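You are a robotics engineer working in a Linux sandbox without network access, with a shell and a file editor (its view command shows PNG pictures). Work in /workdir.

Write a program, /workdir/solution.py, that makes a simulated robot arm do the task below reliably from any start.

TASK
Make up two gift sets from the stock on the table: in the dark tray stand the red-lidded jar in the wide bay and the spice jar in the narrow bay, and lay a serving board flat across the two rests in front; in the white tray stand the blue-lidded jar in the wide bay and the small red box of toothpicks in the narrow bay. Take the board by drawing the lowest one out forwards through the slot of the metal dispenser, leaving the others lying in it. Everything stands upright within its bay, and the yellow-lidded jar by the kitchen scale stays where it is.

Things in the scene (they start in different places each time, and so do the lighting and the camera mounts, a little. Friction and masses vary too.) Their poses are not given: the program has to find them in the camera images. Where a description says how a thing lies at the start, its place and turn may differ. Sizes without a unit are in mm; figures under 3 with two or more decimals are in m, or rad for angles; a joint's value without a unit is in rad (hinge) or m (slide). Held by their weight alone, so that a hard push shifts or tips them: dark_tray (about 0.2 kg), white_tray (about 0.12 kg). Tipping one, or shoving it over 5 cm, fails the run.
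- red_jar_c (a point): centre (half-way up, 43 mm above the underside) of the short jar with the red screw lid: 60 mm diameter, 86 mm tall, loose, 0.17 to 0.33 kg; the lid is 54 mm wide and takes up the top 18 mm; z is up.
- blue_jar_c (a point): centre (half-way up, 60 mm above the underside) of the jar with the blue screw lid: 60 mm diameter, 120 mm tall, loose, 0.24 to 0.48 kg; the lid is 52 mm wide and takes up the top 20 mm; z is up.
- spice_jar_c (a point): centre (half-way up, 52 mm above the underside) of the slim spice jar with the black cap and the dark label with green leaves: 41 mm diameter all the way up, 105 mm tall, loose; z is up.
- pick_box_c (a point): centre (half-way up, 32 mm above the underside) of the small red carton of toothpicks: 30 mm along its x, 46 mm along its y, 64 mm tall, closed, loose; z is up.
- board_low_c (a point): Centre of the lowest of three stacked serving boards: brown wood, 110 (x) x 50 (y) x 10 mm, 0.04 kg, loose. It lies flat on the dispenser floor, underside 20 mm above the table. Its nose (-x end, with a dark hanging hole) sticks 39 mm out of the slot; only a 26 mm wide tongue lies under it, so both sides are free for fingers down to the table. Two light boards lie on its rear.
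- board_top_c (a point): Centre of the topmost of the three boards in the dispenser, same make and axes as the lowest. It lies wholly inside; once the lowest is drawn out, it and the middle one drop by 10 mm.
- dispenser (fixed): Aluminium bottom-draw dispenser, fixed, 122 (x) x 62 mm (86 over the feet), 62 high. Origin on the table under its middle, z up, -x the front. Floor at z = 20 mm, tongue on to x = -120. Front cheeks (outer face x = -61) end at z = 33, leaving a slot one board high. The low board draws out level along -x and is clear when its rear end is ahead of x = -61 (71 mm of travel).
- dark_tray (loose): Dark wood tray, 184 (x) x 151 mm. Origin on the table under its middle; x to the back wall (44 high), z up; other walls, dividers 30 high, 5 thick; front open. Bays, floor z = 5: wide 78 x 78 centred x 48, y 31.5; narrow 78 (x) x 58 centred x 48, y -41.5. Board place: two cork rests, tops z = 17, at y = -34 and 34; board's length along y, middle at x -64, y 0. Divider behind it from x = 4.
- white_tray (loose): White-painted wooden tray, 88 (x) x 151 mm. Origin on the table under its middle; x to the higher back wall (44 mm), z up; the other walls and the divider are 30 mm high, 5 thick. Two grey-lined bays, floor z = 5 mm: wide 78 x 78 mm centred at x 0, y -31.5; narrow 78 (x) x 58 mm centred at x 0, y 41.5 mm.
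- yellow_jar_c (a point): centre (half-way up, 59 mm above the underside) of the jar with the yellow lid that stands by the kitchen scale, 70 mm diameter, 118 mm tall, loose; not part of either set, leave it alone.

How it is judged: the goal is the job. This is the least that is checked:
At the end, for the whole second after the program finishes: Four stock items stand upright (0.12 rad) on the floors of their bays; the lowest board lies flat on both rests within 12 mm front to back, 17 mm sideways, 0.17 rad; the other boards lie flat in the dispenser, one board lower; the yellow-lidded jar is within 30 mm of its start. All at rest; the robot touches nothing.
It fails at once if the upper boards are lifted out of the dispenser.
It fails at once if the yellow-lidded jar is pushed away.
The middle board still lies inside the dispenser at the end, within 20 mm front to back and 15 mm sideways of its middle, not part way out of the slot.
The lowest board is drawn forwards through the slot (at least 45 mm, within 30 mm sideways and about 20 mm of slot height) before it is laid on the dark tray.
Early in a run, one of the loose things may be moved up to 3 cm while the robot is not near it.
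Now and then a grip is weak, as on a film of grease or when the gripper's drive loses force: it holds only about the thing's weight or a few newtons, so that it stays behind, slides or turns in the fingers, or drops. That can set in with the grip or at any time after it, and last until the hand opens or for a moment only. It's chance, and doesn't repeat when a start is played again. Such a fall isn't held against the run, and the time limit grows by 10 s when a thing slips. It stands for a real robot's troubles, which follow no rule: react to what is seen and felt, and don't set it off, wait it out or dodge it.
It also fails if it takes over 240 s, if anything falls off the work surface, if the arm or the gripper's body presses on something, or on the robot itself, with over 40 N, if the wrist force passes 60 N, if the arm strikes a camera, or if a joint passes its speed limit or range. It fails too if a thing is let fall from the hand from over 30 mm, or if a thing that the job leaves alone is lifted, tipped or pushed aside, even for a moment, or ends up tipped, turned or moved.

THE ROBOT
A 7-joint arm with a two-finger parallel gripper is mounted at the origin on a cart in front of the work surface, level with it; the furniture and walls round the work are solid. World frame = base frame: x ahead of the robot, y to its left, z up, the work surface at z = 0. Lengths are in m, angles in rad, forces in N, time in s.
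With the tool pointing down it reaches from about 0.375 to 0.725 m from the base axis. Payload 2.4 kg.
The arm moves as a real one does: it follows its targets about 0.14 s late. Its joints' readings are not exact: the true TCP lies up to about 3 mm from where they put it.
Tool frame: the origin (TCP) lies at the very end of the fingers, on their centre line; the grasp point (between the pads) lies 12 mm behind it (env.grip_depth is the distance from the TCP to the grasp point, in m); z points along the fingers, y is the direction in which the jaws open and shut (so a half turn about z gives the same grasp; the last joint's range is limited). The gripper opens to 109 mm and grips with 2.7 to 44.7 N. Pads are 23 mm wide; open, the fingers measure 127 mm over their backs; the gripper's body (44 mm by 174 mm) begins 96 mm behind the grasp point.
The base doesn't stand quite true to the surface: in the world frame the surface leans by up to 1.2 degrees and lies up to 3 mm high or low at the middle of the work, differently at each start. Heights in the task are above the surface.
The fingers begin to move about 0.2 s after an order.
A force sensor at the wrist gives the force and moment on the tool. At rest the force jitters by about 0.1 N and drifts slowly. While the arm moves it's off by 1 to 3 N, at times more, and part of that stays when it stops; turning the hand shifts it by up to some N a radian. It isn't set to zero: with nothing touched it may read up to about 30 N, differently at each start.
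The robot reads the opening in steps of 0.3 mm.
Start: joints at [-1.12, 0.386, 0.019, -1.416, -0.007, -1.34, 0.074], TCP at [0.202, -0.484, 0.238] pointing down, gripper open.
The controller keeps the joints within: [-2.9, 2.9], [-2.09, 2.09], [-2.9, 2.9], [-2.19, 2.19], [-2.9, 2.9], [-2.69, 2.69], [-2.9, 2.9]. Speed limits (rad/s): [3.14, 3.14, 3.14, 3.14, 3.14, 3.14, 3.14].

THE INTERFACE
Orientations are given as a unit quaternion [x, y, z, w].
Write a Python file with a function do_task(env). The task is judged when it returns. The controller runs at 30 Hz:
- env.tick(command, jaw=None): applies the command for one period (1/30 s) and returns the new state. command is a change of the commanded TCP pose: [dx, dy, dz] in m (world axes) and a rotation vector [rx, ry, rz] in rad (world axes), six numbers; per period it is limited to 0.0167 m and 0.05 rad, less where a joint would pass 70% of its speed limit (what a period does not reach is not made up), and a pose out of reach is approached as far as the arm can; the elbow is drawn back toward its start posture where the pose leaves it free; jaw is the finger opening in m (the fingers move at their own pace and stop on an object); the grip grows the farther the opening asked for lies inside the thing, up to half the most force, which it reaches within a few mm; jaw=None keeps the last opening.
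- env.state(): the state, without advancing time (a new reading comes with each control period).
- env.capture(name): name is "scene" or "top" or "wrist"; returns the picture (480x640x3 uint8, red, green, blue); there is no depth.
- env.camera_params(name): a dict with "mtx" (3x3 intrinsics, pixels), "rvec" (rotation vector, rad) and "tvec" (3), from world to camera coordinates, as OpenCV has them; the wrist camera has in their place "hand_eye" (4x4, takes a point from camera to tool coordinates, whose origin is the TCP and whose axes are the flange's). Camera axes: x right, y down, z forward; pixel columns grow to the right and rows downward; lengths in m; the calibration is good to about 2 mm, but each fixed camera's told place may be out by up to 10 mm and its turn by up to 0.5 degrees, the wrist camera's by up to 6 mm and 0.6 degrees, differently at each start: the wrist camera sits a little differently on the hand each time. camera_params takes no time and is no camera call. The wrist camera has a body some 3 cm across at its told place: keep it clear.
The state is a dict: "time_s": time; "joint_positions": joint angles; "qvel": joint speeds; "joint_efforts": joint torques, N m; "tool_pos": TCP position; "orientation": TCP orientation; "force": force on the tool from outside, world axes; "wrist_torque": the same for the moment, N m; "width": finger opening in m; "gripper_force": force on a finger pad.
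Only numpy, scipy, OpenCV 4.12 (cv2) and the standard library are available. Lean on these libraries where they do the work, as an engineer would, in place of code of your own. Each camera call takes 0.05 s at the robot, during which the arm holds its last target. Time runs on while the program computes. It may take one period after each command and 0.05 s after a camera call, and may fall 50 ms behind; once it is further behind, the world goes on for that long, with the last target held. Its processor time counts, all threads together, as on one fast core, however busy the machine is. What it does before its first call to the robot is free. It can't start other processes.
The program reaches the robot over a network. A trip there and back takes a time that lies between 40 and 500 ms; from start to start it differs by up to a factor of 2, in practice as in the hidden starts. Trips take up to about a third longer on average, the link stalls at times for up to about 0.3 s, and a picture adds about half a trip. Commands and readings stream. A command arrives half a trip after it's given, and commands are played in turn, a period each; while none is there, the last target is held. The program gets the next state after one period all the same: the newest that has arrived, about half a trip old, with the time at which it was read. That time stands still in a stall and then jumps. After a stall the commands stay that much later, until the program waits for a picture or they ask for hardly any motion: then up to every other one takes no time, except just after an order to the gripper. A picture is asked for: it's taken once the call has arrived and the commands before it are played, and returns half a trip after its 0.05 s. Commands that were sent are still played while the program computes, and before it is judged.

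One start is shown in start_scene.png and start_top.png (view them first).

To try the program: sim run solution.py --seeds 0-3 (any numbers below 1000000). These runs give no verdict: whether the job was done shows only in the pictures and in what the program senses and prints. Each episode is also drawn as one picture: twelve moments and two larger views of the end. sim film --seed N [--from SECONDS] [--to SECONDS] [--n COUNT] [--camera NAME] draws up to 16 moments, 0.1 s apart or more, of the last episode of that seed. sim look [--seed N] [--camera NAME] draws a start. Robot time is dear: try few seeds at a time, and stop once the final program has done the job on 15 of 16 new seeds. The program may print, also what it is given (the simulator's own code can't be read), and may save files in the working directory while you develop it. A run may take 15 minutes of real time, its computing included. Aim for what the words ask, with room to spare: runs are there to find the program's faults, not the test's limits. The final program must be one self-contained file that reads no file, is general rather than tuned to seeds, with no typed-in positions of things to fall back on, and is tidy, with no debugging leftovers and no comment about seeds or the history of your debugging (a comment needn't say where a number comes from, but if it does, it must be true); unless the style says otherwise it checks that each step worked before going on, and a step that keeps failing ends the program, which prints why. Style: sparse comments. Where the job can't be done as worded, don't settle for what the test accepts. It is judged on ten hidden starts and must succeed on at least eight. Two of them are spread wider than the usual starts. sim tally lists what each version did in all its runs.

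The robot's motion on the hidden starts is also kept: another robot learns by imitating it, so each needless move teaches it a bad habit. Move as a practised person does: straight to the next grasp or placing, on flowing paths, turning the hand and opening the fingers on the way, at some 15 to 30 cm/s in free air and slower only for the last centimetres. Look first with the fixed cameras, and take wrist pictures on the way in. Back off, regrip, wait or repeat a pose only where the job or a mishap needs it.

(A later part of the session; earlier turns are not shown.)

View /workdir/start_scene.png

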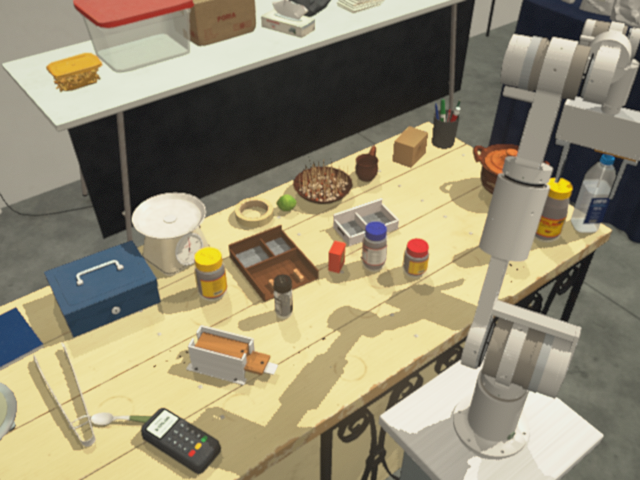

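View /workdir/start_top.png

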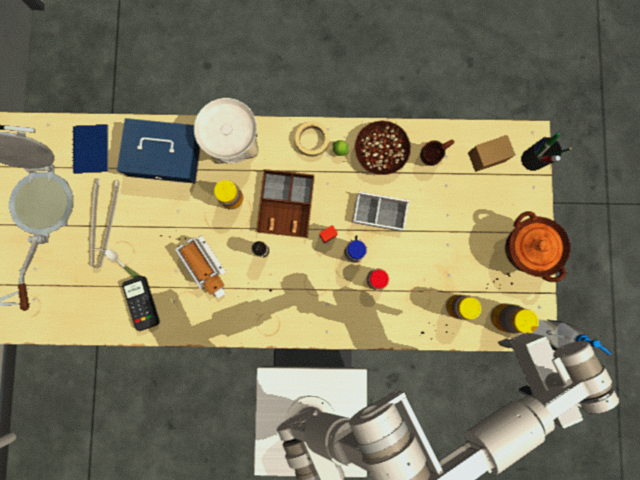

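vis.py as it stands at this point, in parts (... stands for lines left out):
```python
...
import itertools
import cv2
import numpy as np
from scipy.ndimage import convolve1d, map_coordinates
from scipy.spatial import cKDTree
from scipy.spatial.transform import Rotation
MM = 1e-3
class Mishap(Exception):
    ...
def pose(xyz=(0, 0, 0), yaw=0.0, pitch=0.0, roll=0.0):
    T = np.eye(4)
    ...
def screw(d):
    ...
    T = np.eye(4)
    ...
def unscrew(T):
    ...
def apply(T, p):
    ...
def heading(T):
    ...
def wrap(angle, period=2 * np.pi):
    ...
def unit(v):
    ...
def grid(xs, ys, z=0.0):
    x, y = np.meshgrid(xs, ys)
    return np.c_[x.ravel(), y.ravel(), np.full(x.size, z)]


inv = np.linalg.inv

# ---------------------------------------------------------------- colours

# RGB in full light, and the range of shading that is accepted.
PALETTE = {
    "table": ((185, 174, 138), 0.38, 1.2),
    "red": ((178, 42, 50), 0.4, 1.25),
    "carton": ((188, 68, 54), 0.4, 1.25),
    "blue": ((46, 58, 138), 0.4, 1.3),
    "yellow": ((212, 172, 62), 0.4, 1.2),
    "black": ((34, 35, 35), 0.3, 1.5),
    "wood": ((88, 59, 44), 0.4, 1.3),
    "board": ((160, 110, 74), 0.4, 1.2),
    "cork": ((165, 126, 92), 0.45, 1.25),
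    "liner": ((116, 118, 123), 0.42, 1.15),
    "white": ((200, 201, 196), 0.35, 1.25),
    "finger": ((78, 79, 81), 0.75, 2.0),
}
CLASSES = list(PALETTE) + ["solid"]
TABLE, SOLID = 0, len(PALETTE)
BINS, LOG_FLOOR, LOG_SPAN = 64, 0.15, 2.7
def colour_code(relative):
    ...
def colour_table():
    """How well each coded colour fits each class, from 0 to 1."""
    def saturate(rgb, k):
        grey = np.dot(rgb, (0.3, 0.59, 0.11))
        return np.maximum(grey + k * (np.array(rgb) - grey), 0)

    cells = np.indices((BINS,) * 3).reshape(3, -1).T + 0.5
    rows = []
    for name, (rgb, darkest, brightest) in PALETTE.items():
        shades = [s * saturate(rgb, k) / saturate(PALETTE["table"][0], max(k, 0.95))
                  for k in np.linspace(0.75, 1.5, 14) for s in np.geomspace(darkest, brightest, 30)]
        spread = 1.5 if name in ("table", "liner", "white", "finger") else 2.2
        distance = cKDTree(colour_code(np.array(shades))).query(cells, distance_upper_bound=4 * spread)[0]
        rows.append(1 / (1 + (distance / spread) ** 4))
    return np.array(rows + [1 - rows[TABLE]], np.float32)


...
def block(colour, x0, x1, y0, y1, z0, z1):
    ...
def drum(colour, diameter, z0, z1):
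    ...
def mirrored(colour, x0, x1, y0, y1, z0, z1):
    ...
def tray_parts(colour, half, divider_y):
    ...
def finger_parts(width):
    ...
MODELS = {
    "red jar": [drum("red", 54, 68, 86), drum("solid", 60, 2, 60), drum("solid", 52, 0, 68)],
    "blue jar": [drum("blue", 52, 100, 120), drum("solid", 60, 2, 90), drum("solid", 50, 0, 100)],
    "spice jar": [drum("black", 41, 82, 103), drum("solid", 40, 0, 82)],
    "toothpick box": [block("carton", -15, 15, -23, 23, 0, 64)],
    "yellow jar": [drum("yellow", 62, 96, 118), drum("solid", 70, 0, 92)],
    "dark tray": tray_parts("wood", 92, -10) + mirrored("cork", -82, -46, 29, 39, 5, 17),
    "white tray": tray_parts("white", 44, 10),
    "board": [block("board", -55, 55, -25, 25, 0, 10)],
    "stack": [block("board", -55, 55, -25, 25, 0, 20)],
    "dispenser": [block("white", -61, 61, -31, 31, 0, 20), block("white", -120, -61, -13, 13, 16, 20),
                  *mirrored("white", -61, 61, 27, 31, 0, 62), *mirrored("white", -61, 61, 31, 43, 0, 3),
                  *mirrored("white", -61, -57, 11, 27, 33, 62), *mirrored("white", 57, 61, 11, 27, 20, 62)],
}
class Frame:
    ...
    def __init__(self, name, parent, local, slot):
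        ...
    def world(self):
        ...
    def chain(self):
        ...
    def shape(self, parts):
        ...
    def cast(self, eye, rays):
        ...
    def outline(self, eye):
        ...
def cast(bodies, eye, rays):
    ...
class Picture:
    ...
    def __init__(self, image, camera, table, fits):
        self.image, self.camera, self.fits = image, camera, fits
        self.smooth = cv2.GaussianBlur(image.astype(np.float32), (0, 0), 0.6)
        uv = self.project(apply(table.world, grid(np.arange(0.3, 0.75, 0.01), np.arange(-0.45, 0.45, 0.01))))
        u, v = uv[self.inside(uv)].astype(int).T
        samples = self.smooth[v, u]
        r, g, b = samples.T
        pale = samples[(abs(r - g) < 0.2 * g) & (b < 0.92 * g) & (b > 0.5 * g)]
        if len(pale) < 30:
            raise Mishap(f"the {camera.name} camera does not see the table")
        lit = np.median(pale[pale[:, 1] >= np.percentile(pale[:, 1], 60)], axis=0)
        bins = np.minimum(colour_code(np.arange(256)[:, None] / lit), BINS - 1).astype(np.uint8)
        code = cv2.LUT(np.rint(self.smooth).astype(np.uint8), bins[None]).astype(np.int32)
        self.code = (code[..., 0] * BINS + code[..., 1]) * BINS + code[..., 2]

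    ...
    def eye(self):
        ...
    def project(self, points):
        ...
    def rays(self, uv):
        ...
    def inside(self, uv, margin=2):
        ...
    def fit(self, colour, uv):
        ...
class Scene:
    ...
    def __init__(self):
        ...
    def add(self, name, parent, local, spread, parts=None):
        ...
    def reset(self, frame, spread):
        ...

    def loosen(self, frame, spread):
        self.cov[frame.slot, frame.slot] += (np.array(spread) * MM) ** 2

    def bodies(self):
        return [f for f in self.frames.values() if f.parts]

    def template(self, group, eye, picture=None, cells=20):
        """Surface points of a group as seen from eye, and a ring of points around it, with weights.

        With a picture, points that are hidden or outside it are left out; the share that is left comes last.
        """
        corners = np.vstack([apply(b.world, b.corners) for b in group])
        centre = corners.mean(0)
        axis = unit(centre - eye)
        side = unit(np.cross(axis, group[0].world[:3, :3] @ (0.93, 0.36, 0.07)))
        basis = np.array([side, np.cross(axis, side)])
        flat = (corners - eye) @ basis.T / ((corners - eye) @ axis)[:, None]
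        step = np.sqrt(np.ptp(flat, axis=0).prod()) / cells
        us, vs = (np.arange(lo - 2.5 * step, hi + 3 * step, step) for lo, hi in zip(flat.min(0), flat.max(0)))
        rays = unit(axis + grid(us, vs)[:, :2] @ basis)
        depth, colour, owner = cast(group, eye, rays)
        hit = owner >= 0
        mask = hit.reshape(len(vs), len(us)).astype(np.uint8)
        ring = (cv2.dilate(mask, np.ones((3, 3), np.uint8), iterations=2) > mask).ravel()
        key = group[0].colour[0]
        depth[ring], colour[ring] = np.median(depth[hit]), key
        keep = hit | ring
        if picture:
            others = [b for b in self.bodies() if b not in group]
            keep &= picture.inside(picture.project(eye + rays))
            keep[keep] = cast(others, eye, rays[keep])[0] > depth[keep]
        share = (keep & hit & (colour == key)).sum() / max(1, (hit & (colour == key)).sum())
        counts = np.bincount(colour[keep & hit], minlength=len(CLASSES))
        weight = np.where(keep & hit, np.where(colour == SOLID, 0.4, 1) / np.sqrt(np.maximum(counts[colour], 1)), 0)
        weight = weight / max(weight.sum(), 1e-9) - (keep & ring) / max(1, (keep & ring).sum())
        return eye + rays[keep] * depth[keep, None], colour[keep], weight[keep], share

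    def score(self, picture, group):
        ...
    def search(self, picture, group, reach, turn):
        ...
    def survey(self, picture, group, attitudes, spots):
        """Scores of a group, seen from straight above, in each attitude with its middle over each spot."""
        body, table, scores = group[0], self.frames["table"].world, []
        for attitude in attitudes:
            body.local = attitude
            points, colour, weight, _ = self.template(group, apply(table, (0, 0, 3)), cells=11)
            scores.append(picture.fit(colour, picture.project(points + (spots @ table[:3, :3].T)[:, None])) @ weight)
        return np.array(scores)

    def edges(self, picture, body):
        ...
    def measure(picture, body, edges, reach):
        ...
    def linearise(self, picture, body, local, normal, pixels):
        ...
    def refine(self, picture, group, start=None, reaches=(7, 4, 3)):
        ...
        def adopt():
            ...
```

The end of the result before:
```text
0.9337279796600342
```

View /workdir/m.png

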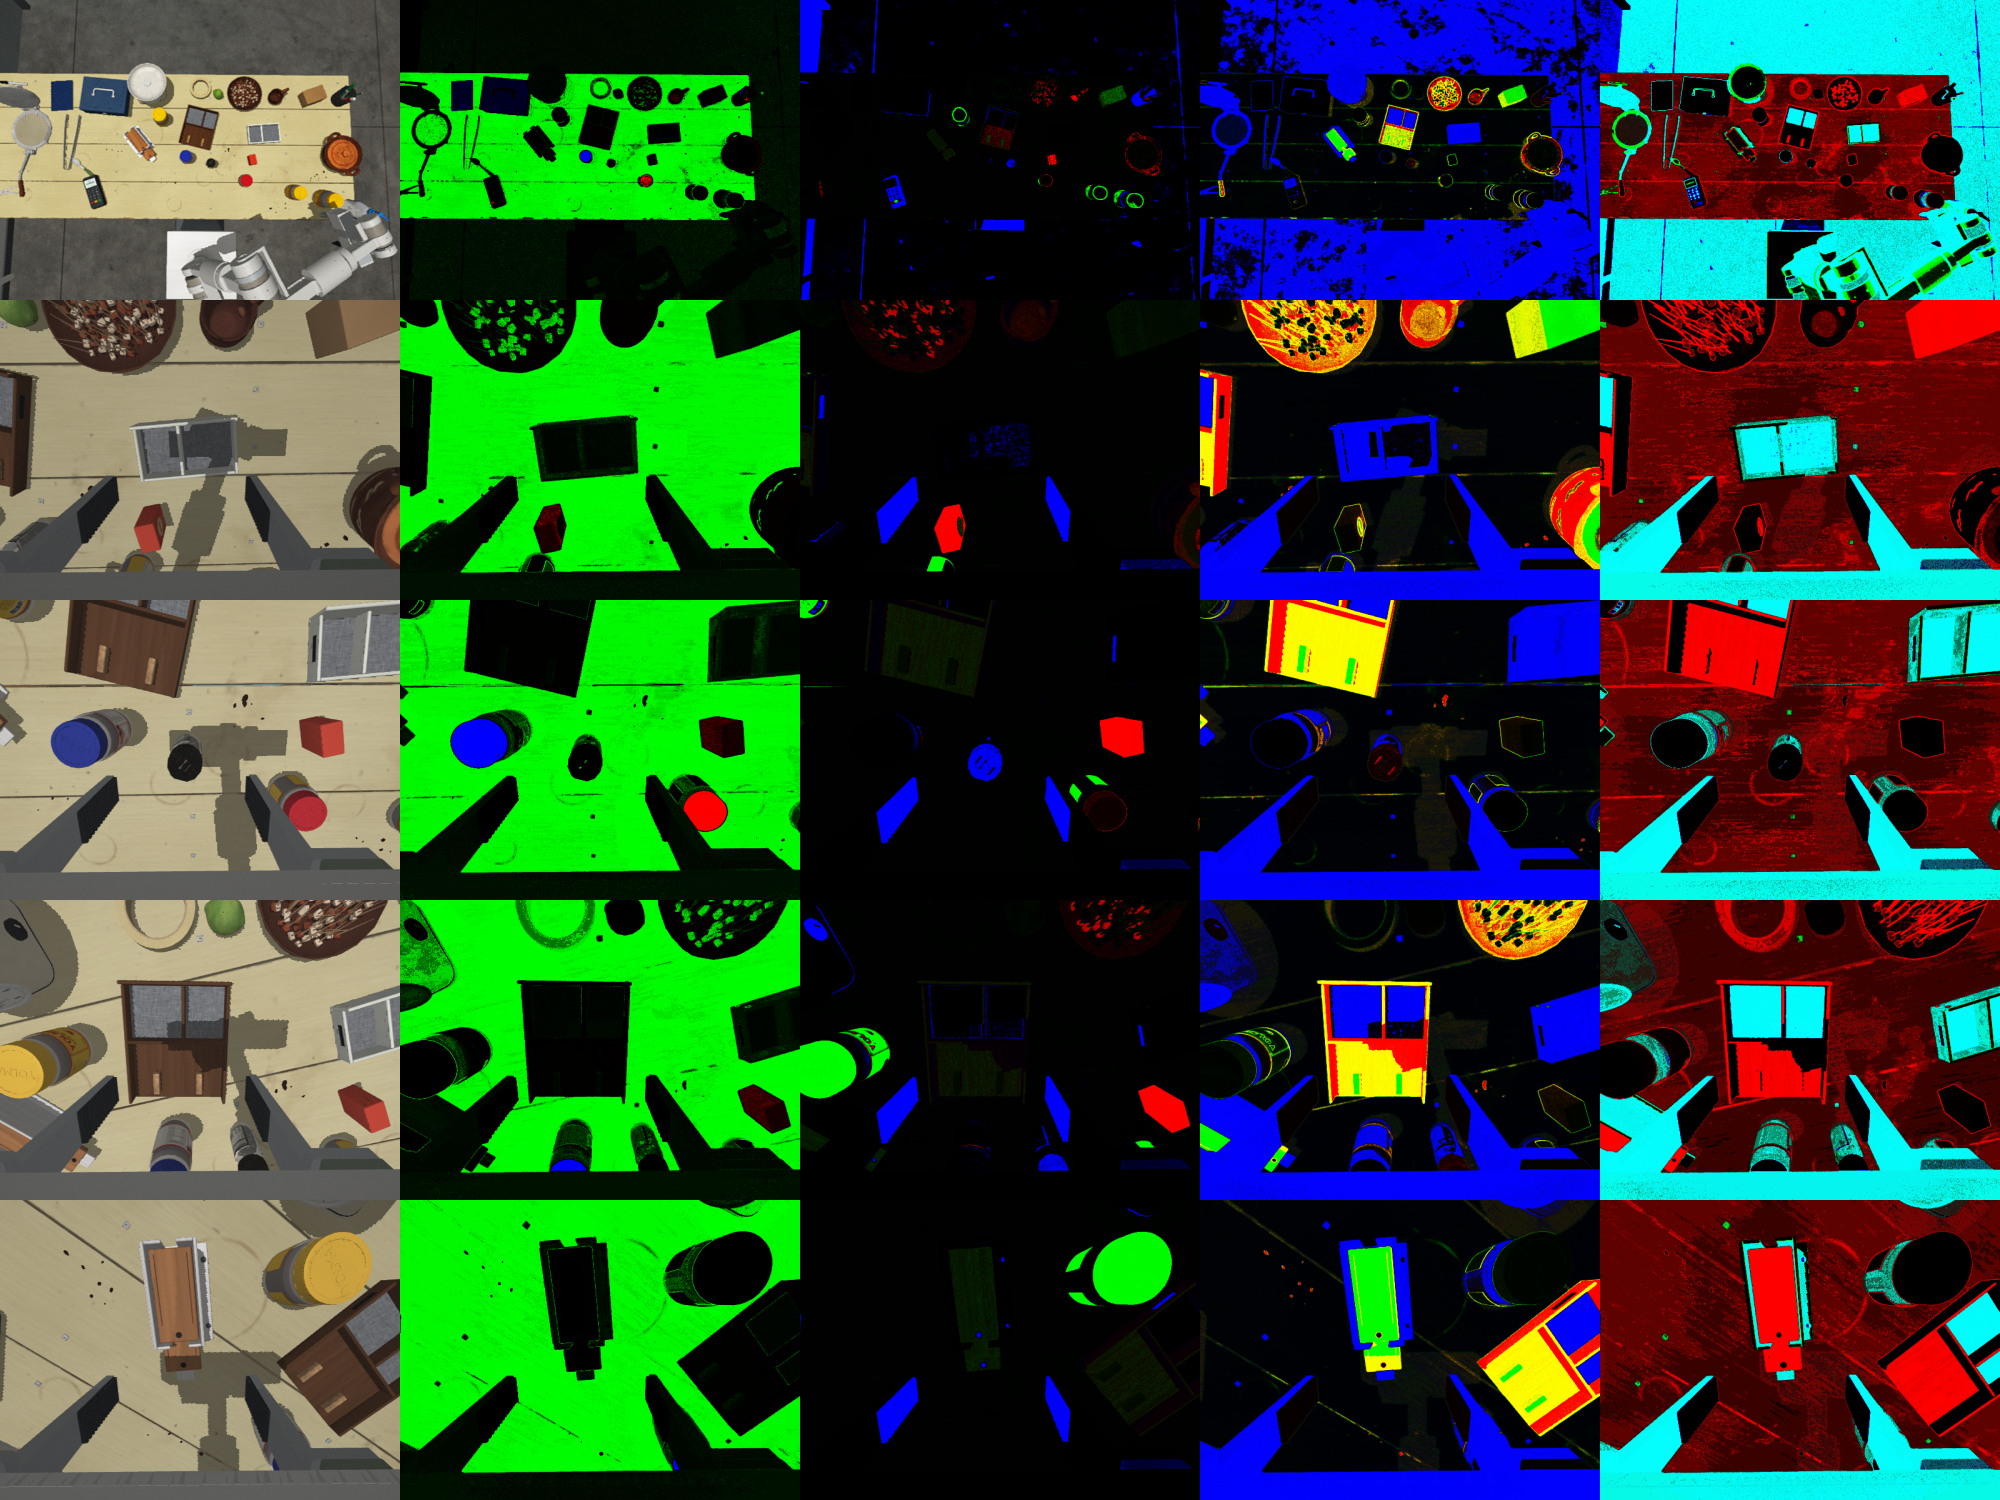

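```bash
cd /workdir; python3 - <<'E'
s=open('vis.py').read()
s=s.replace('''        shades = [s * saturate(rgb, k) / saturate(PALETTE["table"][0], max(k, 0.95))
                  for k in np.linspace(0.75, 1.5, 14) for s in np.geomspace(darkest, brightest, 30)]
        spread = 1.5 if name in ("table", "liner", "white", "finger") else 2.2
''','''        pale = name in ("table", "liner", "white", "finger")
        shades = [s * saturate(rgb, k) / saturate(PALETTE["table"][0], np.clip(k, 0.95, 1.5 if pale else 1.3))
                  for k in np.linspace(0.75, 1.5 if pale else 1.7, 24) for s in np.geomspace(darkest, brightest, 30)]
        spread = 1.5 if pale else 3.2 if name in ("red", "carton", "blue", "yellow") else 2.2
''').replace('"yellow": ((212, 172, 62)','"yellow": ((208, 175, 58)')
s+='''

LOOSE = (30, 30, 0.7, 2, 2, 200)
STOCK = ("red jar", "blue jar", "spice jar", "toothpick box")


class Workplace(Scene):
    """The things of this job, found with the top camera and followed with the wrist camera."""

    def __init__(self, params):
        super().__init__()
        self.table = self.add("table", None, np.eye(4), (0, 0, 6, 12, 12, 0))
        self.tool = self.add("tool", None, np.eye(4), np.zeros(6))
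        self.hand = self.add("hand", self.tool, np.eye(4), np.zeros(6))
        for name in ("top", "scene"):
            p = params(name)
            self.add(name, None, inv(screw(np.r_[np.ravel(p["tvec"]), np.ravel(p["rvec"])])), (6, 6, 6, 5, 5, 5))
        self.add("wrist", self.tool, np.array(params("wrist")["hand_eye"]), (4, 4, 4, 6, 6, 6))
        for name in ("top", "scene", "wrist"):
            self.frames[name].mtx = np.array(params(name)["mtx"])

    def picture(self, name, image, state):
        self.tool.local = screw(np.r_[state["tool_pos"], Rotation.from_quat(state["orientation"]).as_rotvec()])
        self.reset(self.tool, (0.7, 0.7, 0.7, 1.5, 1.5, 1.5))
        self.hand.shape(finger_parts(state["width"]))
        return Picture(image, self.frames[name], self.table, self.fits)

    def group(self, name):
        """A thing together with those that lie in it."""
        body = self.frames[name]
        return [body] + [b for b in self.bodies() if b.parent is body]

    def spots(self, picture, colour, height, step):
        """Places within the arm's reach where the top camera sees a colour."""
        spots = grid(np.arange(0.18, 0.8, step), np.arange(-0.65, 0.65, step))
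        spots = spots[abs(np.hypot(*spots.T[:2]) - 0.54) < 0.26]
        uv = picture.project(apply(self.table.world, spots + (0, 0, height)))
        return spots[picture.fit(colour, uv) > 0.35]

    def find_all(self, picture):
        facing = np.arange(-1.2, 1.21, 0.12)
        for name, yaws in (("dark tray", facing), ("white tray", facing), ("dispenser", facing + 0.4),
                           ("red jar", [0]), ("blue jar", [0]), ("spice jar", [0]),
                           ("toothpick box", np.arange(0, np.pi, 0.26))):
            body = self.add(name, self.table, np.eye(4), LOOSE, MODELS[name])
            if name == "dispenser":
                self.add("board", body, pose((-0.045, 0, 0.02)), (3, 1, 0.2, 0, 0, 8), MODELS["board"])
                self.add("stack", body, pose((0, 0, 0.03)), (1.5, 1, 0.3, 0, 0, 8), MODELS["stack"])
            group = self.group(name)
            spots = self.spots(picture, group[-1].colour[0], body.size[2] if name in STOCK else 0.03, 0.006 if name in STOCK else 0.008)
            if name == "dark tray":
                spots = spots[::2]
            if name == "white tray":
                spots = self.spots(picture, CLASSES.index("liner"), 0.02, 0.008)
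                spots = spots[spots[:, 0] > 0.3]
            if not len(spots):
                raise Mishap(f"the {name} is not in sight")
            scores = self.survey(picture, group, [pose(yaw=yaw) for yaw in yaws], spots)
            i, k = np.unravel_index(scores.argmax(), scores.shape)
            body.local = pose(spots[k], yaws[i])
            score, body.local = self.search(picture, group, 0.012, 0.1 * (len(yaws) > 1))
            far=np.linalg.norm(spots-spots[k],axis=1)>.06
            ok=self.refine(picture, group, reaches=(2, 2))
            print(f'{name[:5]} {score:.2f} 2nd {scores[:,far].max() if far.any() else 0:.2f} e{self.dbg[0]:.2f}',end=' | ')
'''
open('vis.py','w').write(s)
E
cat > t2.py <<'E'
exec(open('vis.py').read());exec(open('dbg.py').read())
import pickle,time
D=pickle.load(open('d/p0.pkl','rb'))
F=colour_table();colour_table=lambda:F
out=[]
for f in ['start_top.png']+[f'pics/look_{i}.png' for i in [*range(1,7),*range(9,21)]]:
    sc=Workplace(lambda n:D[n+'_p']);t=time.time()
    pic=sc.picture('top',cv2.imread(f)[...,::-1].copy(),D['s']);sc.find_all(pic);print(round(time.time()-t,2))
    out.append(overlay(sc,pic)[270:650,280:960])
cv2.imwrite('m.png',np.vstack([np.hstack(out[k:k+3]) for k in range(0,18,3)]))
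E
OMP_NUM_THREADS=1 python3 t2.py
```

View /workdir/m.png

```text
dark  0.77 2nd 0.37 e0.89 | white 0.88 2nd 0.56 e0.39 | dispe 0.84 2nd 0.40 e0.95 | red j 0.88 2nd 0.22 e1.00 | blue  0.87 2nd 0.27 e0.00 | spice 0.51 2nd 0.40 e0.00 | tooth 0.88 2nd 0.27 e1.00 | 0.92
dark  0.83 2nd 0.41 e0.99 | white 0.93 2nd 0.67 e0.85 | dispe 0.79 2nd 0.45 e0.93 | red j 0.83 2nd 0.19 e1.00 | blue  0.86 2nd 0.28 e0.00 | spice 0.60 2nd 0.44 e0.95 | tooth 0.86 2nd 0.30 e1.00 | 0.59
dark  0.82 2nd 0.32 e0.95 | white 0.94 2nd 0.62 e0.64 | dispe 0.87 2nd 0.39 e0.81 | red j 0.86 2nd 0.19 e1.00 | blue  0.84 2nd 0.10 e0.00 | spice 0.69 2nd 0.38 e1.00 | tooth 0.83 2nd 0.30 e1.00 | 0.58
dark  0.72 2nd 0.35 e0.91 | white 0.89 2nd 0.60 e0.73 | dispe 0.85 2nd 0.40 e0.90 | red j 0.88 2nd 0.20 e1.00 | blue  0.84 2nd 0.23 e0.00 | spice 0.97 2nd 0.58 e0.00 | tooth 0.87 2nd 0.30 e1.00 | 0.57
dark  0.92 2nd 0.37 e1.00 | white 0.94 2nd 0.61 e0.54 | dispe 0.90 2nd 0.43 e0.93 | red j 0.86 2nd 0.19 e0.00 | blue  0.81 2nd 0.20 e0.00 | spice 0.66 2nd 0.37 e1.00 | tooth 0.84 2nd 0.32 e0.93 | 0.54
dark  0.84 2nd 0.34 e0.97 | white 0.63 2nd 0.48 e0.39 | dispe 0.74 2nd 0.39 e0.88 | red j 0.89 2nd 0.18 e0.89 | blue  0.85 2nd 0.31 e0.00 | spice 0.60 2nd 0.43 e0.00 | tooth 0.85 2nd 0.30 e1.00 | 0.67
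dark  0.72 2nd 0.32 e0.87 | white 0.53 2nd 0.37 e0.26 | dispe 0.70 2nd 0.46 e0.79 | red j 0.87 2nd 0.22 e1.00 | blue  0.84 2nd 0.31 e0.00 | spice 0.00 2nd 0.45 e0.00 | tooth 0.84 2nd 0.29 e1.00 | 0.67
dark  0.70 2nd 0.35 e0.99 | white 0.59 2nd 0.34 e0.30 | dispe 0.77 2nd 0.48 e0.88 | red j 0.65 2nd 0.19 e0.77 | blue  0.73 2nd 0.00 e0.00 | spice 0.54 2nd 0.39 e0.76 | tooth 0.76 2nd 0.39 e0.94 | 0.61
dark  0.92 2nd 0.37 e0.95 | white 0.91 2nd 0.61 e0.41 | dispe 0.81 2nd 0.38 e0.81 | red j 0.83 2nd 0.18 e1.00 | blue  0.85 2nd 0.00 e0.72 | spice 0.72 2nd 0.45 e1.00 | tooth 0.86 2nd 0.28 e0.98 | 0.61
dark  0.43 2nd 0.26 e0.82 | white 0.45 2nd 0.26 e0.35 | dispe 0.72 2nd 0.37 e0.83 | red j 0.89 2nd 0.20 e1.00 | blue  0.81 2nd 0.28 e0.00 | spice 0.72 2nd 0.36 e0.00 | tooth 0.75 2nd 0.37 e0.88 | 0.66
dark  0.79 2nd 0.42 e1.00 | white 0.93 2nd 0.61 e0.63 | dispe 0.88 2nd 0.44 e0.92 | red j 0.83 2nd 0.17 e0.89 | blue  0.86 2nd 0.29 e0.00 | spice 0.62 2nd 0.51 e1.00 | tooth 0.84 2nd 0.29 e0.95 | 0.6
dark  0.91 2nd 0.39 e0.99 | white 0.92 2nd 0.60 e0.69 | dispe 0.83 2nd 0.47 e0.88 | red j 0.73 2nd 0.19 e1.00 | blue  0.76 2nd 0.18 e0.00 | spice 0.23 2nd 0.29 e0.00 | tooth 0.72 2nd 0.31 e1.00 | 0.57
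dark  0.76 2nd 0.40 e0.97 | white 0.90 2nd 0.63 e0.67 | dispe 0.84 2nd 0.43 e0.77 | red j 0.88 2nd 0.16 e1.00 | blue  0.84 2nd 0.30 e1.00 | spice 0.63 2nd 0.41 e1.00 | tooth 0.85 2nd 0.27 e1.00 | 0.6
dark  0.92 2nd 0.35 e0.98 | white 0.90 2nd 0.63 e0.69 | dispe 0.83 2nd 0.46 e0.94 | red j 0.88 2nd 0.21 e0.00 | blue  0.82 2nd 0.10 e0.00 | spice 0.59 2nd 0.52 e1.00 | tooth 0.78 2nd 0.27 e1.00 | 0.57
dark  0.85 2nd 0.44 e0.99 | white 0.92 2nd 0.59 e0.86 | dispe 0.89 2nd 0.48 e0.94 | red j 0.71 2nd 0.18 e1.00 | blue  0.76 2nd 0.00 e0.00 | spice 0.45 2nd 0.32 e0.61 | tooth 0.79 2nd 0.28 e1.00 | 0.62
dark  0.78 2nd 0.35 e0.96 | white 0.91 2nd 0.50 e0.63 | dispe 0.82 2nd 0.43 e0.97 | red j 0.92 2nd 0.16 e1.00 | blue  0.90 2nd 0.26 e0.00 | spice 0.55 2nd 0.43 e1.00 | tooth 0.84 2nd 0.28 e1.00 | 0.7
dark  0.68 2nd 0.36 e0.99 | white 0.58 2nd 0.36 e0.40 | dispe 0.75 2nd 0.51 e0.89 | red j 0.63 2nd 0.12 e1.00 | blue  0.73 2nd 0.00 e0.78 | spice 0.91 2nd 0.35 e0.00 | tooth 0.76 2nd 0.41 e1.00 | 0.73
dark  0.81 2nd 0.31 e0.95 | white 0.86 2nd 0.58 e0.37 | dispe 0.75 2nd 0.41 e0.93 | red j 0.84 2nd 0.18 e1.00 | blue  0.84 2nd 0.22 e1.00 | spice 0.96 2nd 0.46 e0.00 | tooth 0.84 2nd 0.25 e0.93 | 0.63
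dark  0.80 2nd 0.38 e0.87 | white 0.91 2nd 0.67 e0.52 | dispe 0.81 2nd 0.52 e0.75 | red j 0.61 2nd 0.14 e0.00 | blue  0.72 2nd 0.10 e0.56 | spice 0.73 2nd 0.47 e0.00 | tooth 0.79 2nd 0.34 e1.00 | 0.6
```

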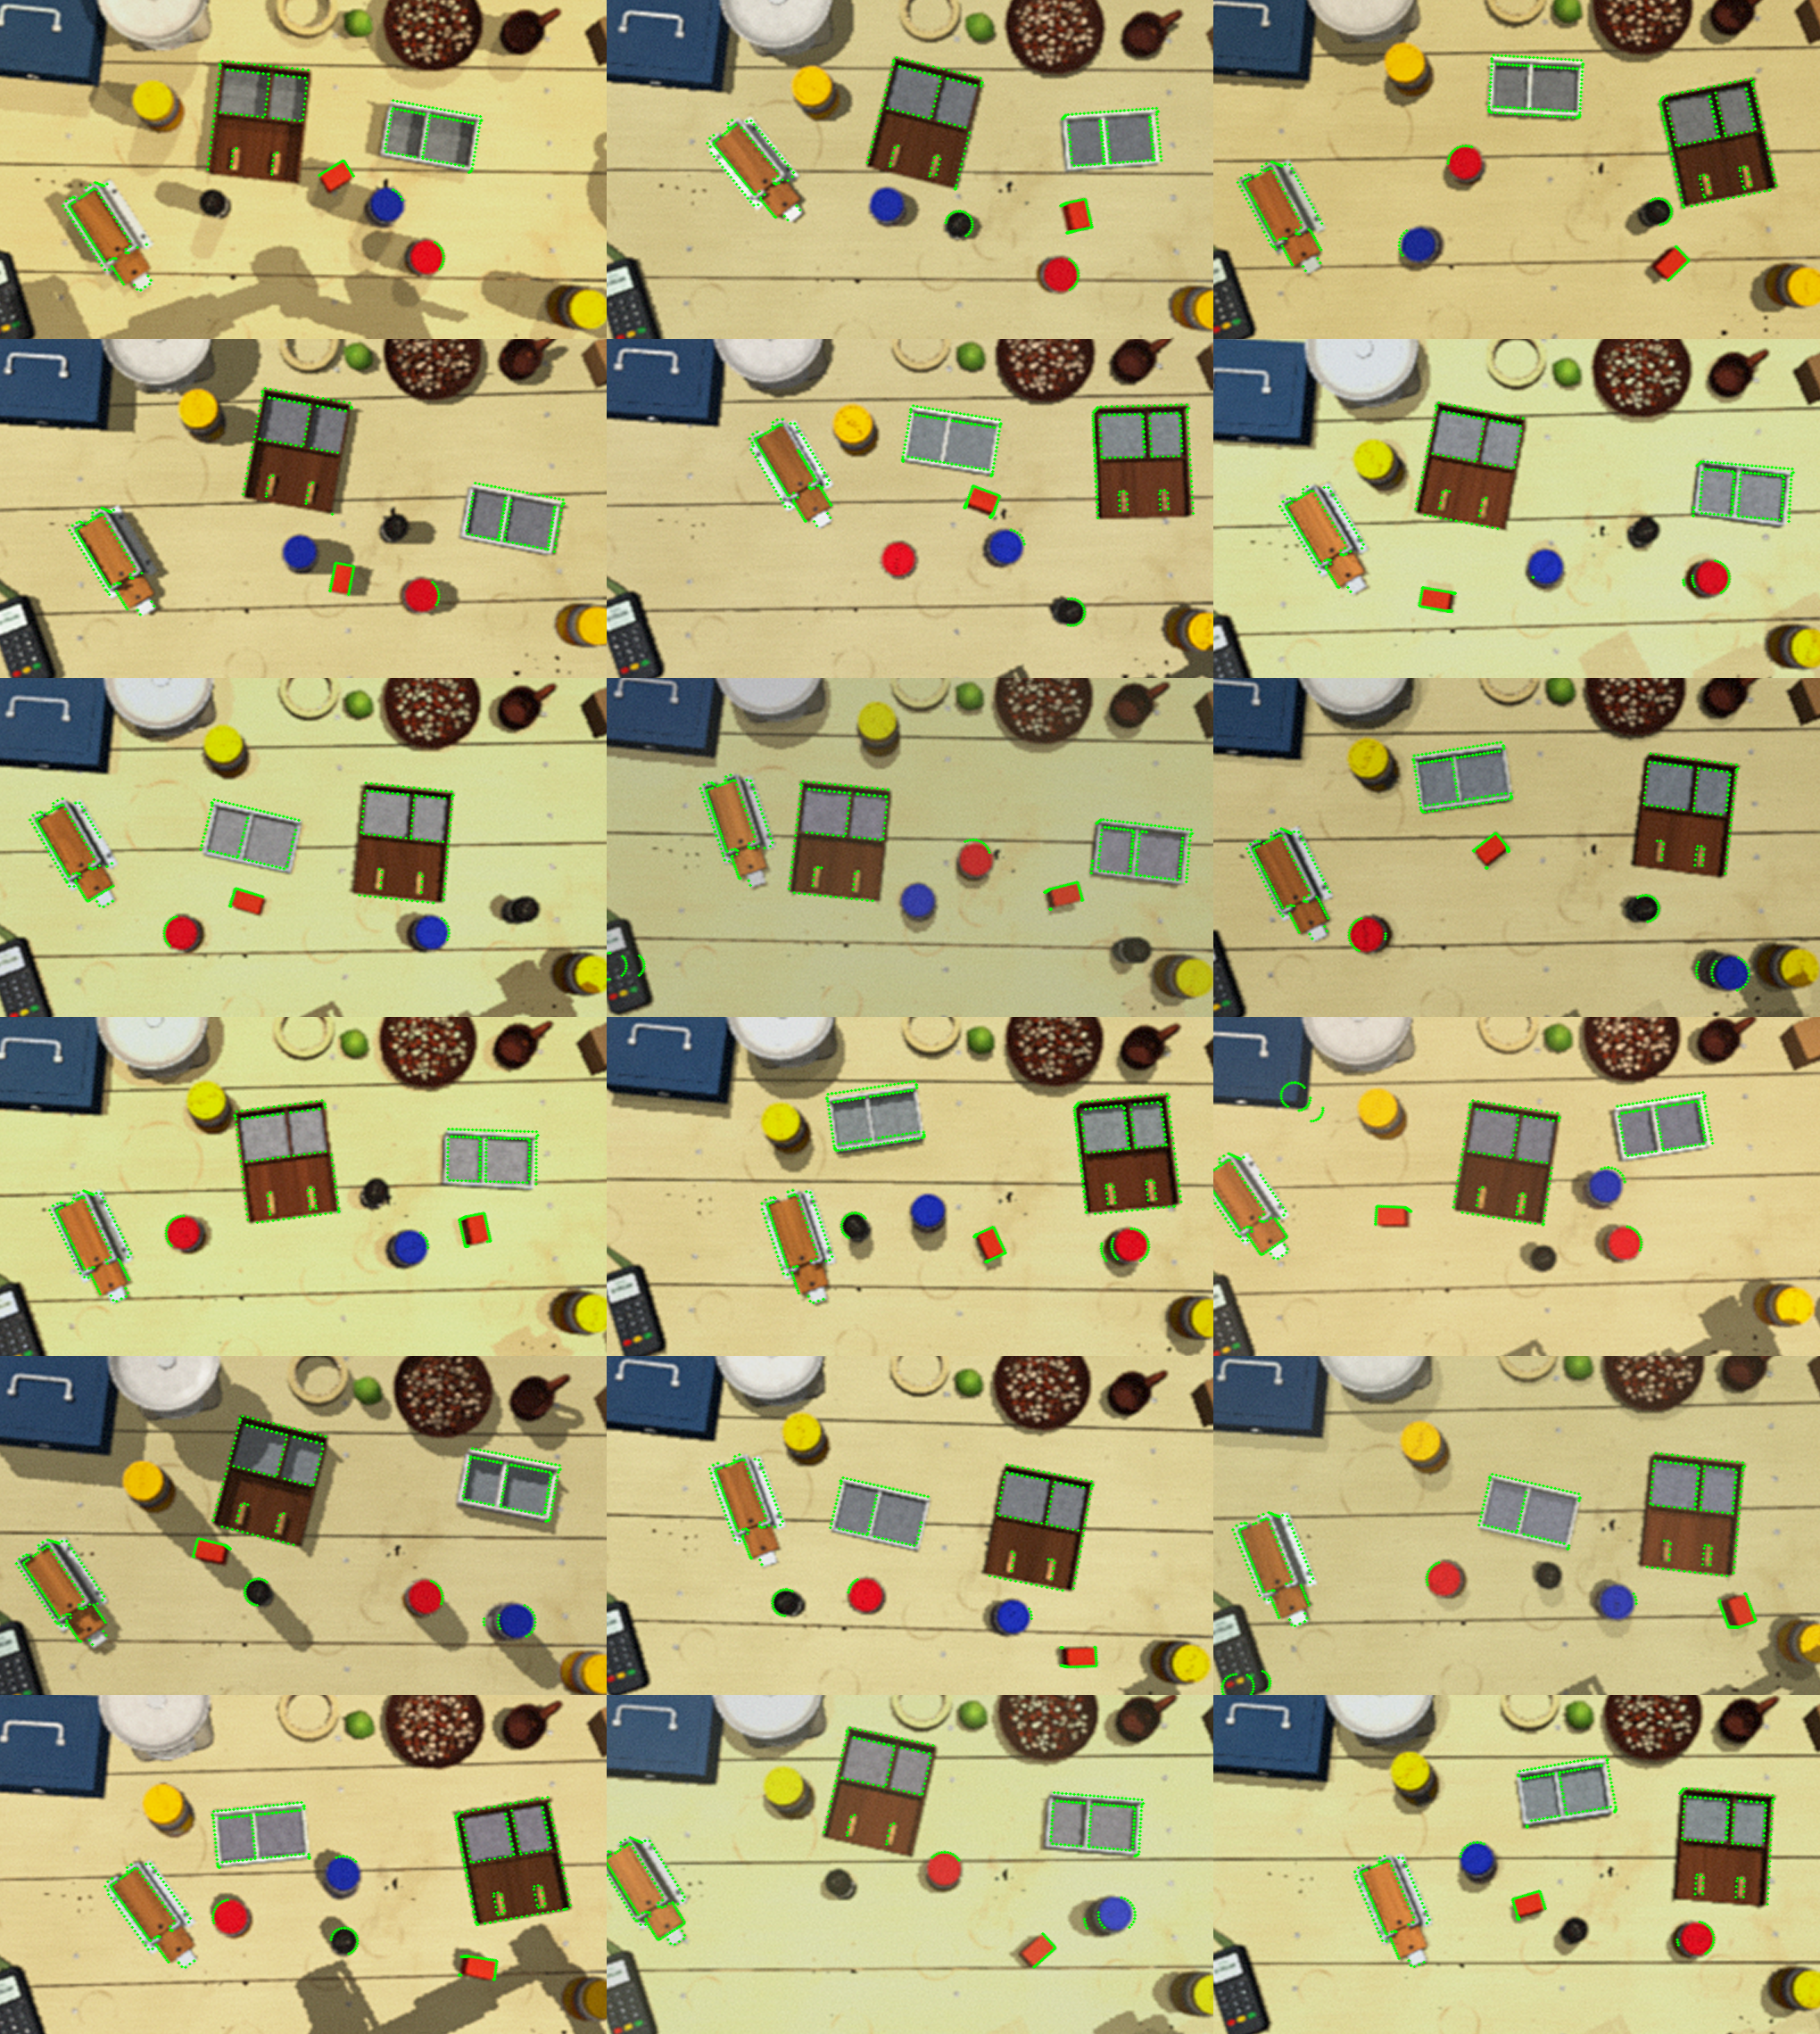

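```bash
cd /workdir; python3 - <<'E'
s=open('vis.py').read()
s=s.replace('''    def template(self, group, eye, picture=None, cells=20):''','''    def template(self, group, eye, picture=None, cells=20, alone=False):''')
s=s.replace("np.median(depth[hit]), key\n","np.median(depth[hit]), SOLID if alone else key\n")
s=s.replace("apply(table, (0, 0, 3)), cells=11)","apply(table, (0, 0, 3)), cells=11, alone=True)")
s=s.replace('"black": ((34, 35, 35), 0.3, 1.5)','"black": ((34, 34, 32), 0.3, 1.9)')
s=s.replace("        bins = np.min","        self.lit = lit\n        bins = np.min")
open('vis.py','w').write(s)
E
cat >> t2.py <<'E'
E
sed -i 's/^    out.append/    C={}\n    for b in sc.bodies()[1:]:\n        P,c,w,_=sc.template([b],pic.eye,pic)\n        u,v=np.rint(pic.project(P)).astype(int).T\n        for k in set(c[w>0]): C[CLASSES[k]]=np.median(pic.smooth[v,u][(c==k)\&(w>0)],0)\/pic.lit\n    print("   ",pic.lit.round(),*[f"{k}:{C[k].round(2)}" for k in ("black","liner","white","wood","board") if k in C])\n    out.append/' t2.py; OMP_NUM_THREADS=1 python3 t2.py
```

```text
dark  0.78 2nd -0.02 e0.91 | white 0.89 2nd 0.19 e0.41 | dispe 0.84 2nd 0.07 e0.94 | red j 0.87 2nd -0.37 e1.00 | blue  0.88 2nd -0.26 e0.00 | spice 0.52 2nd 0.21 e1.00 | tooth 0.88 2nd -0.20 e1.00 | 1.28
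    [228. 217. 145.] black:[0.18 0.16 0.19] liner:[0.5  0.53 0.73] white:[0.76 0.8  1.09] wood:[0.42 0.23 0.17] board:[0.75 0.48 0.3 ]
dark  0.83 2nd 0.17 e0.99 | white 0.93 2nd 0.33 e0.85 | dispe 0.79 2nd 0.27 e0.93 | red j 0.83 2nd -0.27 e1.00 | blue  0.86 2nd -0.18 e0.00 | spice 0.68 2nd 0.17 e0.95 | tooth 0.87 2nd -0.14 e1.00 | 0.74
    [214. 201. 146.] black:[0.18 0.18 0.2 ] liner:[0.52 0.57 0.8 ] white:[0.82 0.83 1.11] wood:[0.39 0.24 0.18] board:[0.77 0.51 0.36]
dark  0.82 2nd 0.15 e0.95 | white 0.94 2nd 0.26 e0.64 | dispe 0.87 2nd 0.25 e0.81 | red j 0.86 2nd -0.27 e1.00 | blue  0.84 2nd -0.21 e0.00 | spice 0.76 2nd 0.21 e1.00 | tooth 0.84 2nd -0.11 e1.00 | 0.59
    [217. 198. 134.] black:[0.16 0.15 0.19] liner:[0.53 0.58 0.82] white:[0.67 0.69 0.9 ] wood:[0.35 0.21 0.16] board:[0.77 0.47 0.32]
dark  0.86 2nd 0.14 e0.88 | white 0.91 2nd 0.25 e0.69 | dispe 0.83 2nd 0.24 e0.91 | red j 0.90 2nd -0.30 e1.00 | blue  0.86 2nd -0.26 e0.00 | spice 0.68 2nd 0.21 e1.00 | tooth 0.87 2nd -0.13 e1.00 | 0.62
    [221. 206. 148.] black:[0.16 0.16 0.18] liner:[0.53 0.57 0.82] white:[0.57 0.55 0.72] wood:[0.39 0.23 0.18] board:[0.84 0.56 0.36]
dark  0.92 2nd 0.18 e1.00 | white 0.94 2nd 0.27 e0.54 | dispe 0.90 2nd 0.23 e0.93 | red j 0.86 2nd -0.28 e0.00 | blue  0.81 2nd -0.21 e0.00 | spice 0.74 2nd 0.26 e1.00 | tooth 0.84 2nd -0.10 e0.93 | 0.62
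    [216. 203. 151.] black:[0.18 0.17 0.2 ] liner:[0.6  0.67 0.92] white:[0.87 0.94 1.21] wood:[0.44 0.26 0.21] board:[0.7  0.48 0.33]
dark  0.84 2nd 0.08 e0.97 | white 0.63 2nd 0.18 e0.39 | dispe 0.74 2nd 0.16 e0.88 | red j 0.89 2nd -0.28 e0.89 | blue  0.85 2nd -0.26 e0.00 | spice 0.29 2nd 0.17 e0.00 | tooth 0.84 2nd -0.11 e1.00 | 0.69
    [218. 223. 165.] black:[0.35 0.35 0.46] liner:[0.63 0.63 0.88] white:[0.79 0.72 0.98] wood:[0.49 0.26 0.2 ] board:[0.89 0.55 0.37]
dark  0.72 2nd 0.04 e0.87 | white 0.53 2nd -0.01 e0.26 | dispe 0.70 2nd 0.13 e0.79 | red j 0.87 2nd -0.28 e1.00 | blue  0.84 2nd -0.23 e0.00 | spice 0.54 2nd 0.07 e0.71 | tooth 0.84 2nd -0.17 e1.00 | 0.74
    [214. 219. 157.] black:[0.18 0.14 0.17] liner:[0.67 0.65 0.91] white:[0.78 0.74 1.02] wood:[0.43 0.23 0.17] board:[0.77 0.45 0.28]
dark  0.70 2nd 0.09 e0.99 | white 0.59 2nd 0.13 e0.30 | dispe 0.77 2nd 0.15 e0.88 | red j 0.65 2nd -0.31 e1.00 | blue  0.73 2nd 0.00 e0.00 | spice 0.29 2nd 0.21 e0.00 | tooth 0.77 2nd 0.01 e0.94 | 0.65
    [190. 190. 141.] black:[0.35 0.35 0.43] liner:[0.68 0.66 0.94] white:[0.8  0.72 0.95] wood:[0.5  0.34 0.29] board:[0.87 0.58 0.42]
dark  0.92 2nd 0.18 e0.95 | white 0.91 2nd 0.26 e0.41 | dispe 0.81 2nd 0.22 e0.81 | red j 0.83 2nd -0.25 e1.00 | blue  0.86 2nd 0.00 e0.72 | spice 0.77 2nd 0.18 e1.00 | tooth 0.85 2nd -0.16 e1.00 | 0.7
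    [201. 188. 135.] black:[0.15 0.14 0.17] liner:[0.55 0.62 0.91] white:[0.71 0.69 0.97] wood:[0.42 0.24 0.18] board:[0.7  0.45 0.29]
dark  0.42 2nd -0.02 e0.84 | white 0.48 2nd -0.03 e0.41 | dispe 0.72 2nd 0.09 e0.83 | red j 0.89 2nd -0.27 e1.00 | blue  0.81 2nd -0.25 e0.00 | spice 0.30 2nd -0.03 e0.00 | tooth 0.76 2nd -0.06 e1.00 | 0.67
    [220. 225. 155.] black:[0.29 0.28 0.38] liner:[0.69 0.66 0.96] white:[0.74 0.71 0.96] wood:[0.5  0.24 0.18] board:[0.86 0.49 0.32]
dark  0.79 2nd 0.21 e1.00 | white 0.93 2nd 0.23 e0.63 | dispe 0.88 2nd 0.19 e0.92 | red j 0.83 2nd -0.30 e0.89 | blue  0.86 2nd -0.27 e0.00 | spice 0.72 2nd 0.19 e1.00 | tooth 0.83 2nd -0.11 e0.99 | 0.62
    [223. 211. 152.] black:[0.16 0.16 0.19] liner:[0.6  0.66 0.91] white:[0.82 0.88 1.14] wood:[0.41 0.22 0.16] board:[0.78 0.51 0.31]
dark  0.83 2nd 0.16 e0.99 | white 0.87 2nd 0.31 e0.75 | dispe 0.90 2nd 0.24 e0.90 | red j 0.71 2nd -0.26 e1.00 | blue  0.75 2nd -0.80 e1.00 | spice 0.27 2nd 0.17 e0.00 | tooth 0.73 2nd -0.14 e0.96 | 0.63
    [228. 211. 152.] black:[0.36 0.36 0.46] liner:[0.56 0.59 0.87] white:[0.85 0.84 1.12] wood:[0.44 0.3  0.26] board:[0.78 0.54 0.42]
dark  0.76 2nd 0.21 e0.97 | white 0.90 2nd 0.24 e0.67 | dispe 0.84 2nd 0.26 e0.77 | red j 0.88 2nd -0.28 e1.00 | blue  0.84 2nd -0.25 e1.00 | spice 0.73 2nd 0.18 e1.00 | tooth 0.86 2nd -0.22 e1.00 | 0.62
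    [210. 196. 142.] black:[0.16 0.15 0.18] liner:[0.55 0.62 0.85] white:[0.61 0.64 0.84] wood:[0.36 0.22 0.18] board:[0.77 0.52 0.34]
dark  0.92 2nd 0.18 e0.98 | white 0.90 2nd 0.31 e0.69 | dispe 0.83 2nd 0.25 e0.94 | red j 0.88 2nd -0.27 e0.00 | blue  0.82 2nd -0.24 e0.00 | spice 0.68 2nd 0.26 e1.00 | tooth 0.78 2nd -0.22 e1.00 | 0.58
    [223. 212. 156.] black:[0.16 0.16 0.18] liner:[0.55 0.59 0.83] white:[0.83 0.88 1.12] wood:[0.38 0.24 0.18] board:[0.76 0.49 0.33]
dark  0.85 2nd 0.21 e0.99 | white 0.92 2nd 0.30 e0.86 | dispe 0.89 2nd 0.22 e0.94 | red j 0.71 2nd -0.28 e1.00 | blue  0.76 2nd 0.00 e0.00 | spice 0.46 2nd 0.21 e1.00 | tooth 0.79 2nd -0.02 e1.00 | 0.62
    [211. 200. 146.] black:[0.29 0.28 0.3 ] liner:[0.63 0.67 0.96] white:[0.82 0.86 1.11] wood:[0.52 0.35 0.3 ] board:[0.78 0.54 0.39]
dark  0.78 2nd 0.16 e0.96 | white 0.91 2nd 0.17 e0.63 | dispe 0.82 2nd 0.22 e0.97 | red j 0.92 2nd -0.29 e1.00 | blue  0.90 2nd -0.14 e0.00 | spice 0.68 2nd 0.17 e1.00 | tooth 0.83 2nd -0.21 e1.00 | 0.65
    [229. 213. 154.] black:[0.18 0.17 0.2 ] liner:[0.58 0.59 0.87] white:[0.82 0.86 1.13] wood:[0.37 0.22 0.17] board:[0.72 0.48 0.33]
dark  0.68 2nd -0.02 e0.99 | white 0.58 2nd 0.13 e0.40 | dispe 0.75 2nd 0.19 e0.89 | red j 0.63 2nd -0.25 e1.00 | blue  0.76 2nd 0.00 e0.57 | spice 0.28 2nd 0.32 e0.00 | tooth 0.75 2nd 0.10 e1.00 | 0.69
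    [218. 221. 166.] black:[0.37 0.36 0.43] liner:[0.65 0.63 0.84] white:[0.73 0.7  0.88] wood:[0.52 0.34 0.28] board:[0.89 0.59 0.42]
dark  0.81 2nd 0.08 e0.95 | white 0.86 2nd 0.23 e0.37 | dispe 0.75 2nd 0.26 e0.93 | red j 0.84 2nd -0.30 e1.00 | blue  0.84 2nd -0.28 e1.00 | spice 0.57 2nd 0.20 e1.00 | tooth 0.84 2nd -0.16 e0.96 | 0.66
    [222. 220. 160.] black:[0.19 0.17 0.2 ] liner:[0.6  0.64 0.89] white:[0.78 0.77 1.04] wood:[0.46 0.25 0.18] board:[0.91 0.57 0.39]
dark  0.80 2nd 0.21 e0.87 | white 0.91 2nd 0.33 e0.52 | dispe 0.81 2nd 0.21 e0.75 | red j 0.61 2nd -0.29 e0.00 | blue  0.72 2nd -0.24 e0.56 | spice 0.35 2nd 0.20 e1.00 | tooth 0.79 2nd 0.05 e1.00 | 0.57
    [198. 176. 115.] black:[0.28 0.27 0.28] liner:[0.56 0.61 0.85] white:[0.7  0.75 1.02] wood:[0.47 0.32 0.27] board:[0.72 0.5  0.38]
```

```bash
cd /workdir; cat > t3.py <<'E'
exec(open('vis.py').read())
import pickle
D=pickle.load(open('d/p0.pkl','rb'))
sc=Workplace(lambda n:D[n+'_p'])
rows=[]
for i,(u,v) in [(5,(381,243)),(9,(434,288)),(11,(351,234)),(13,(325,270)),(18,(270,241)),(17,(333,273)),(20,(291,247))]:
    pic=sc.picture('top',cv2.imread(f'pics/look_{i}.png')[...,::-1].copy(),D['s'])
    c=(slice(v-20,v+20),slice(u-20,u+20));F=sc.fits[:,pic.code[c]]
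    print(i,(pic.smooth[v,u]/pic.lit).round(2),(pic.smooth[v-3,u+3]/pic.lit).round(2))
    rows.append(cv2.resize(np.vstack([pic.image[c][...,::-1],(255*np.dstack([F[5],F[0],0*F[0]])).astype('uint8')]),None,fx=6,fy=6,interpolation=0))
cv2.imwrite('m.png',np.hstack(rows))
E
python3 t3.py
```

View /workdir/m.png

```text
5 [0.26 0.23 0.26] [0.2  0.18 0.2 ]
9 [0.29 0.26 0.27] [0.31 0.29 0.32]
11 [0.18 0.16 0.18] [0.17 0.12 0.14]
13 [0.35 0.33 0.35] [0.24 0.24 0.24]
18 [0.34 0.31 0.32] [0.3  0.3  0.28]
17 [0.24 0.23 0.26] [0.12 0.12 0.16]
20 [0.29 0.28 0.29] [0.25 0.25 0.26]
```

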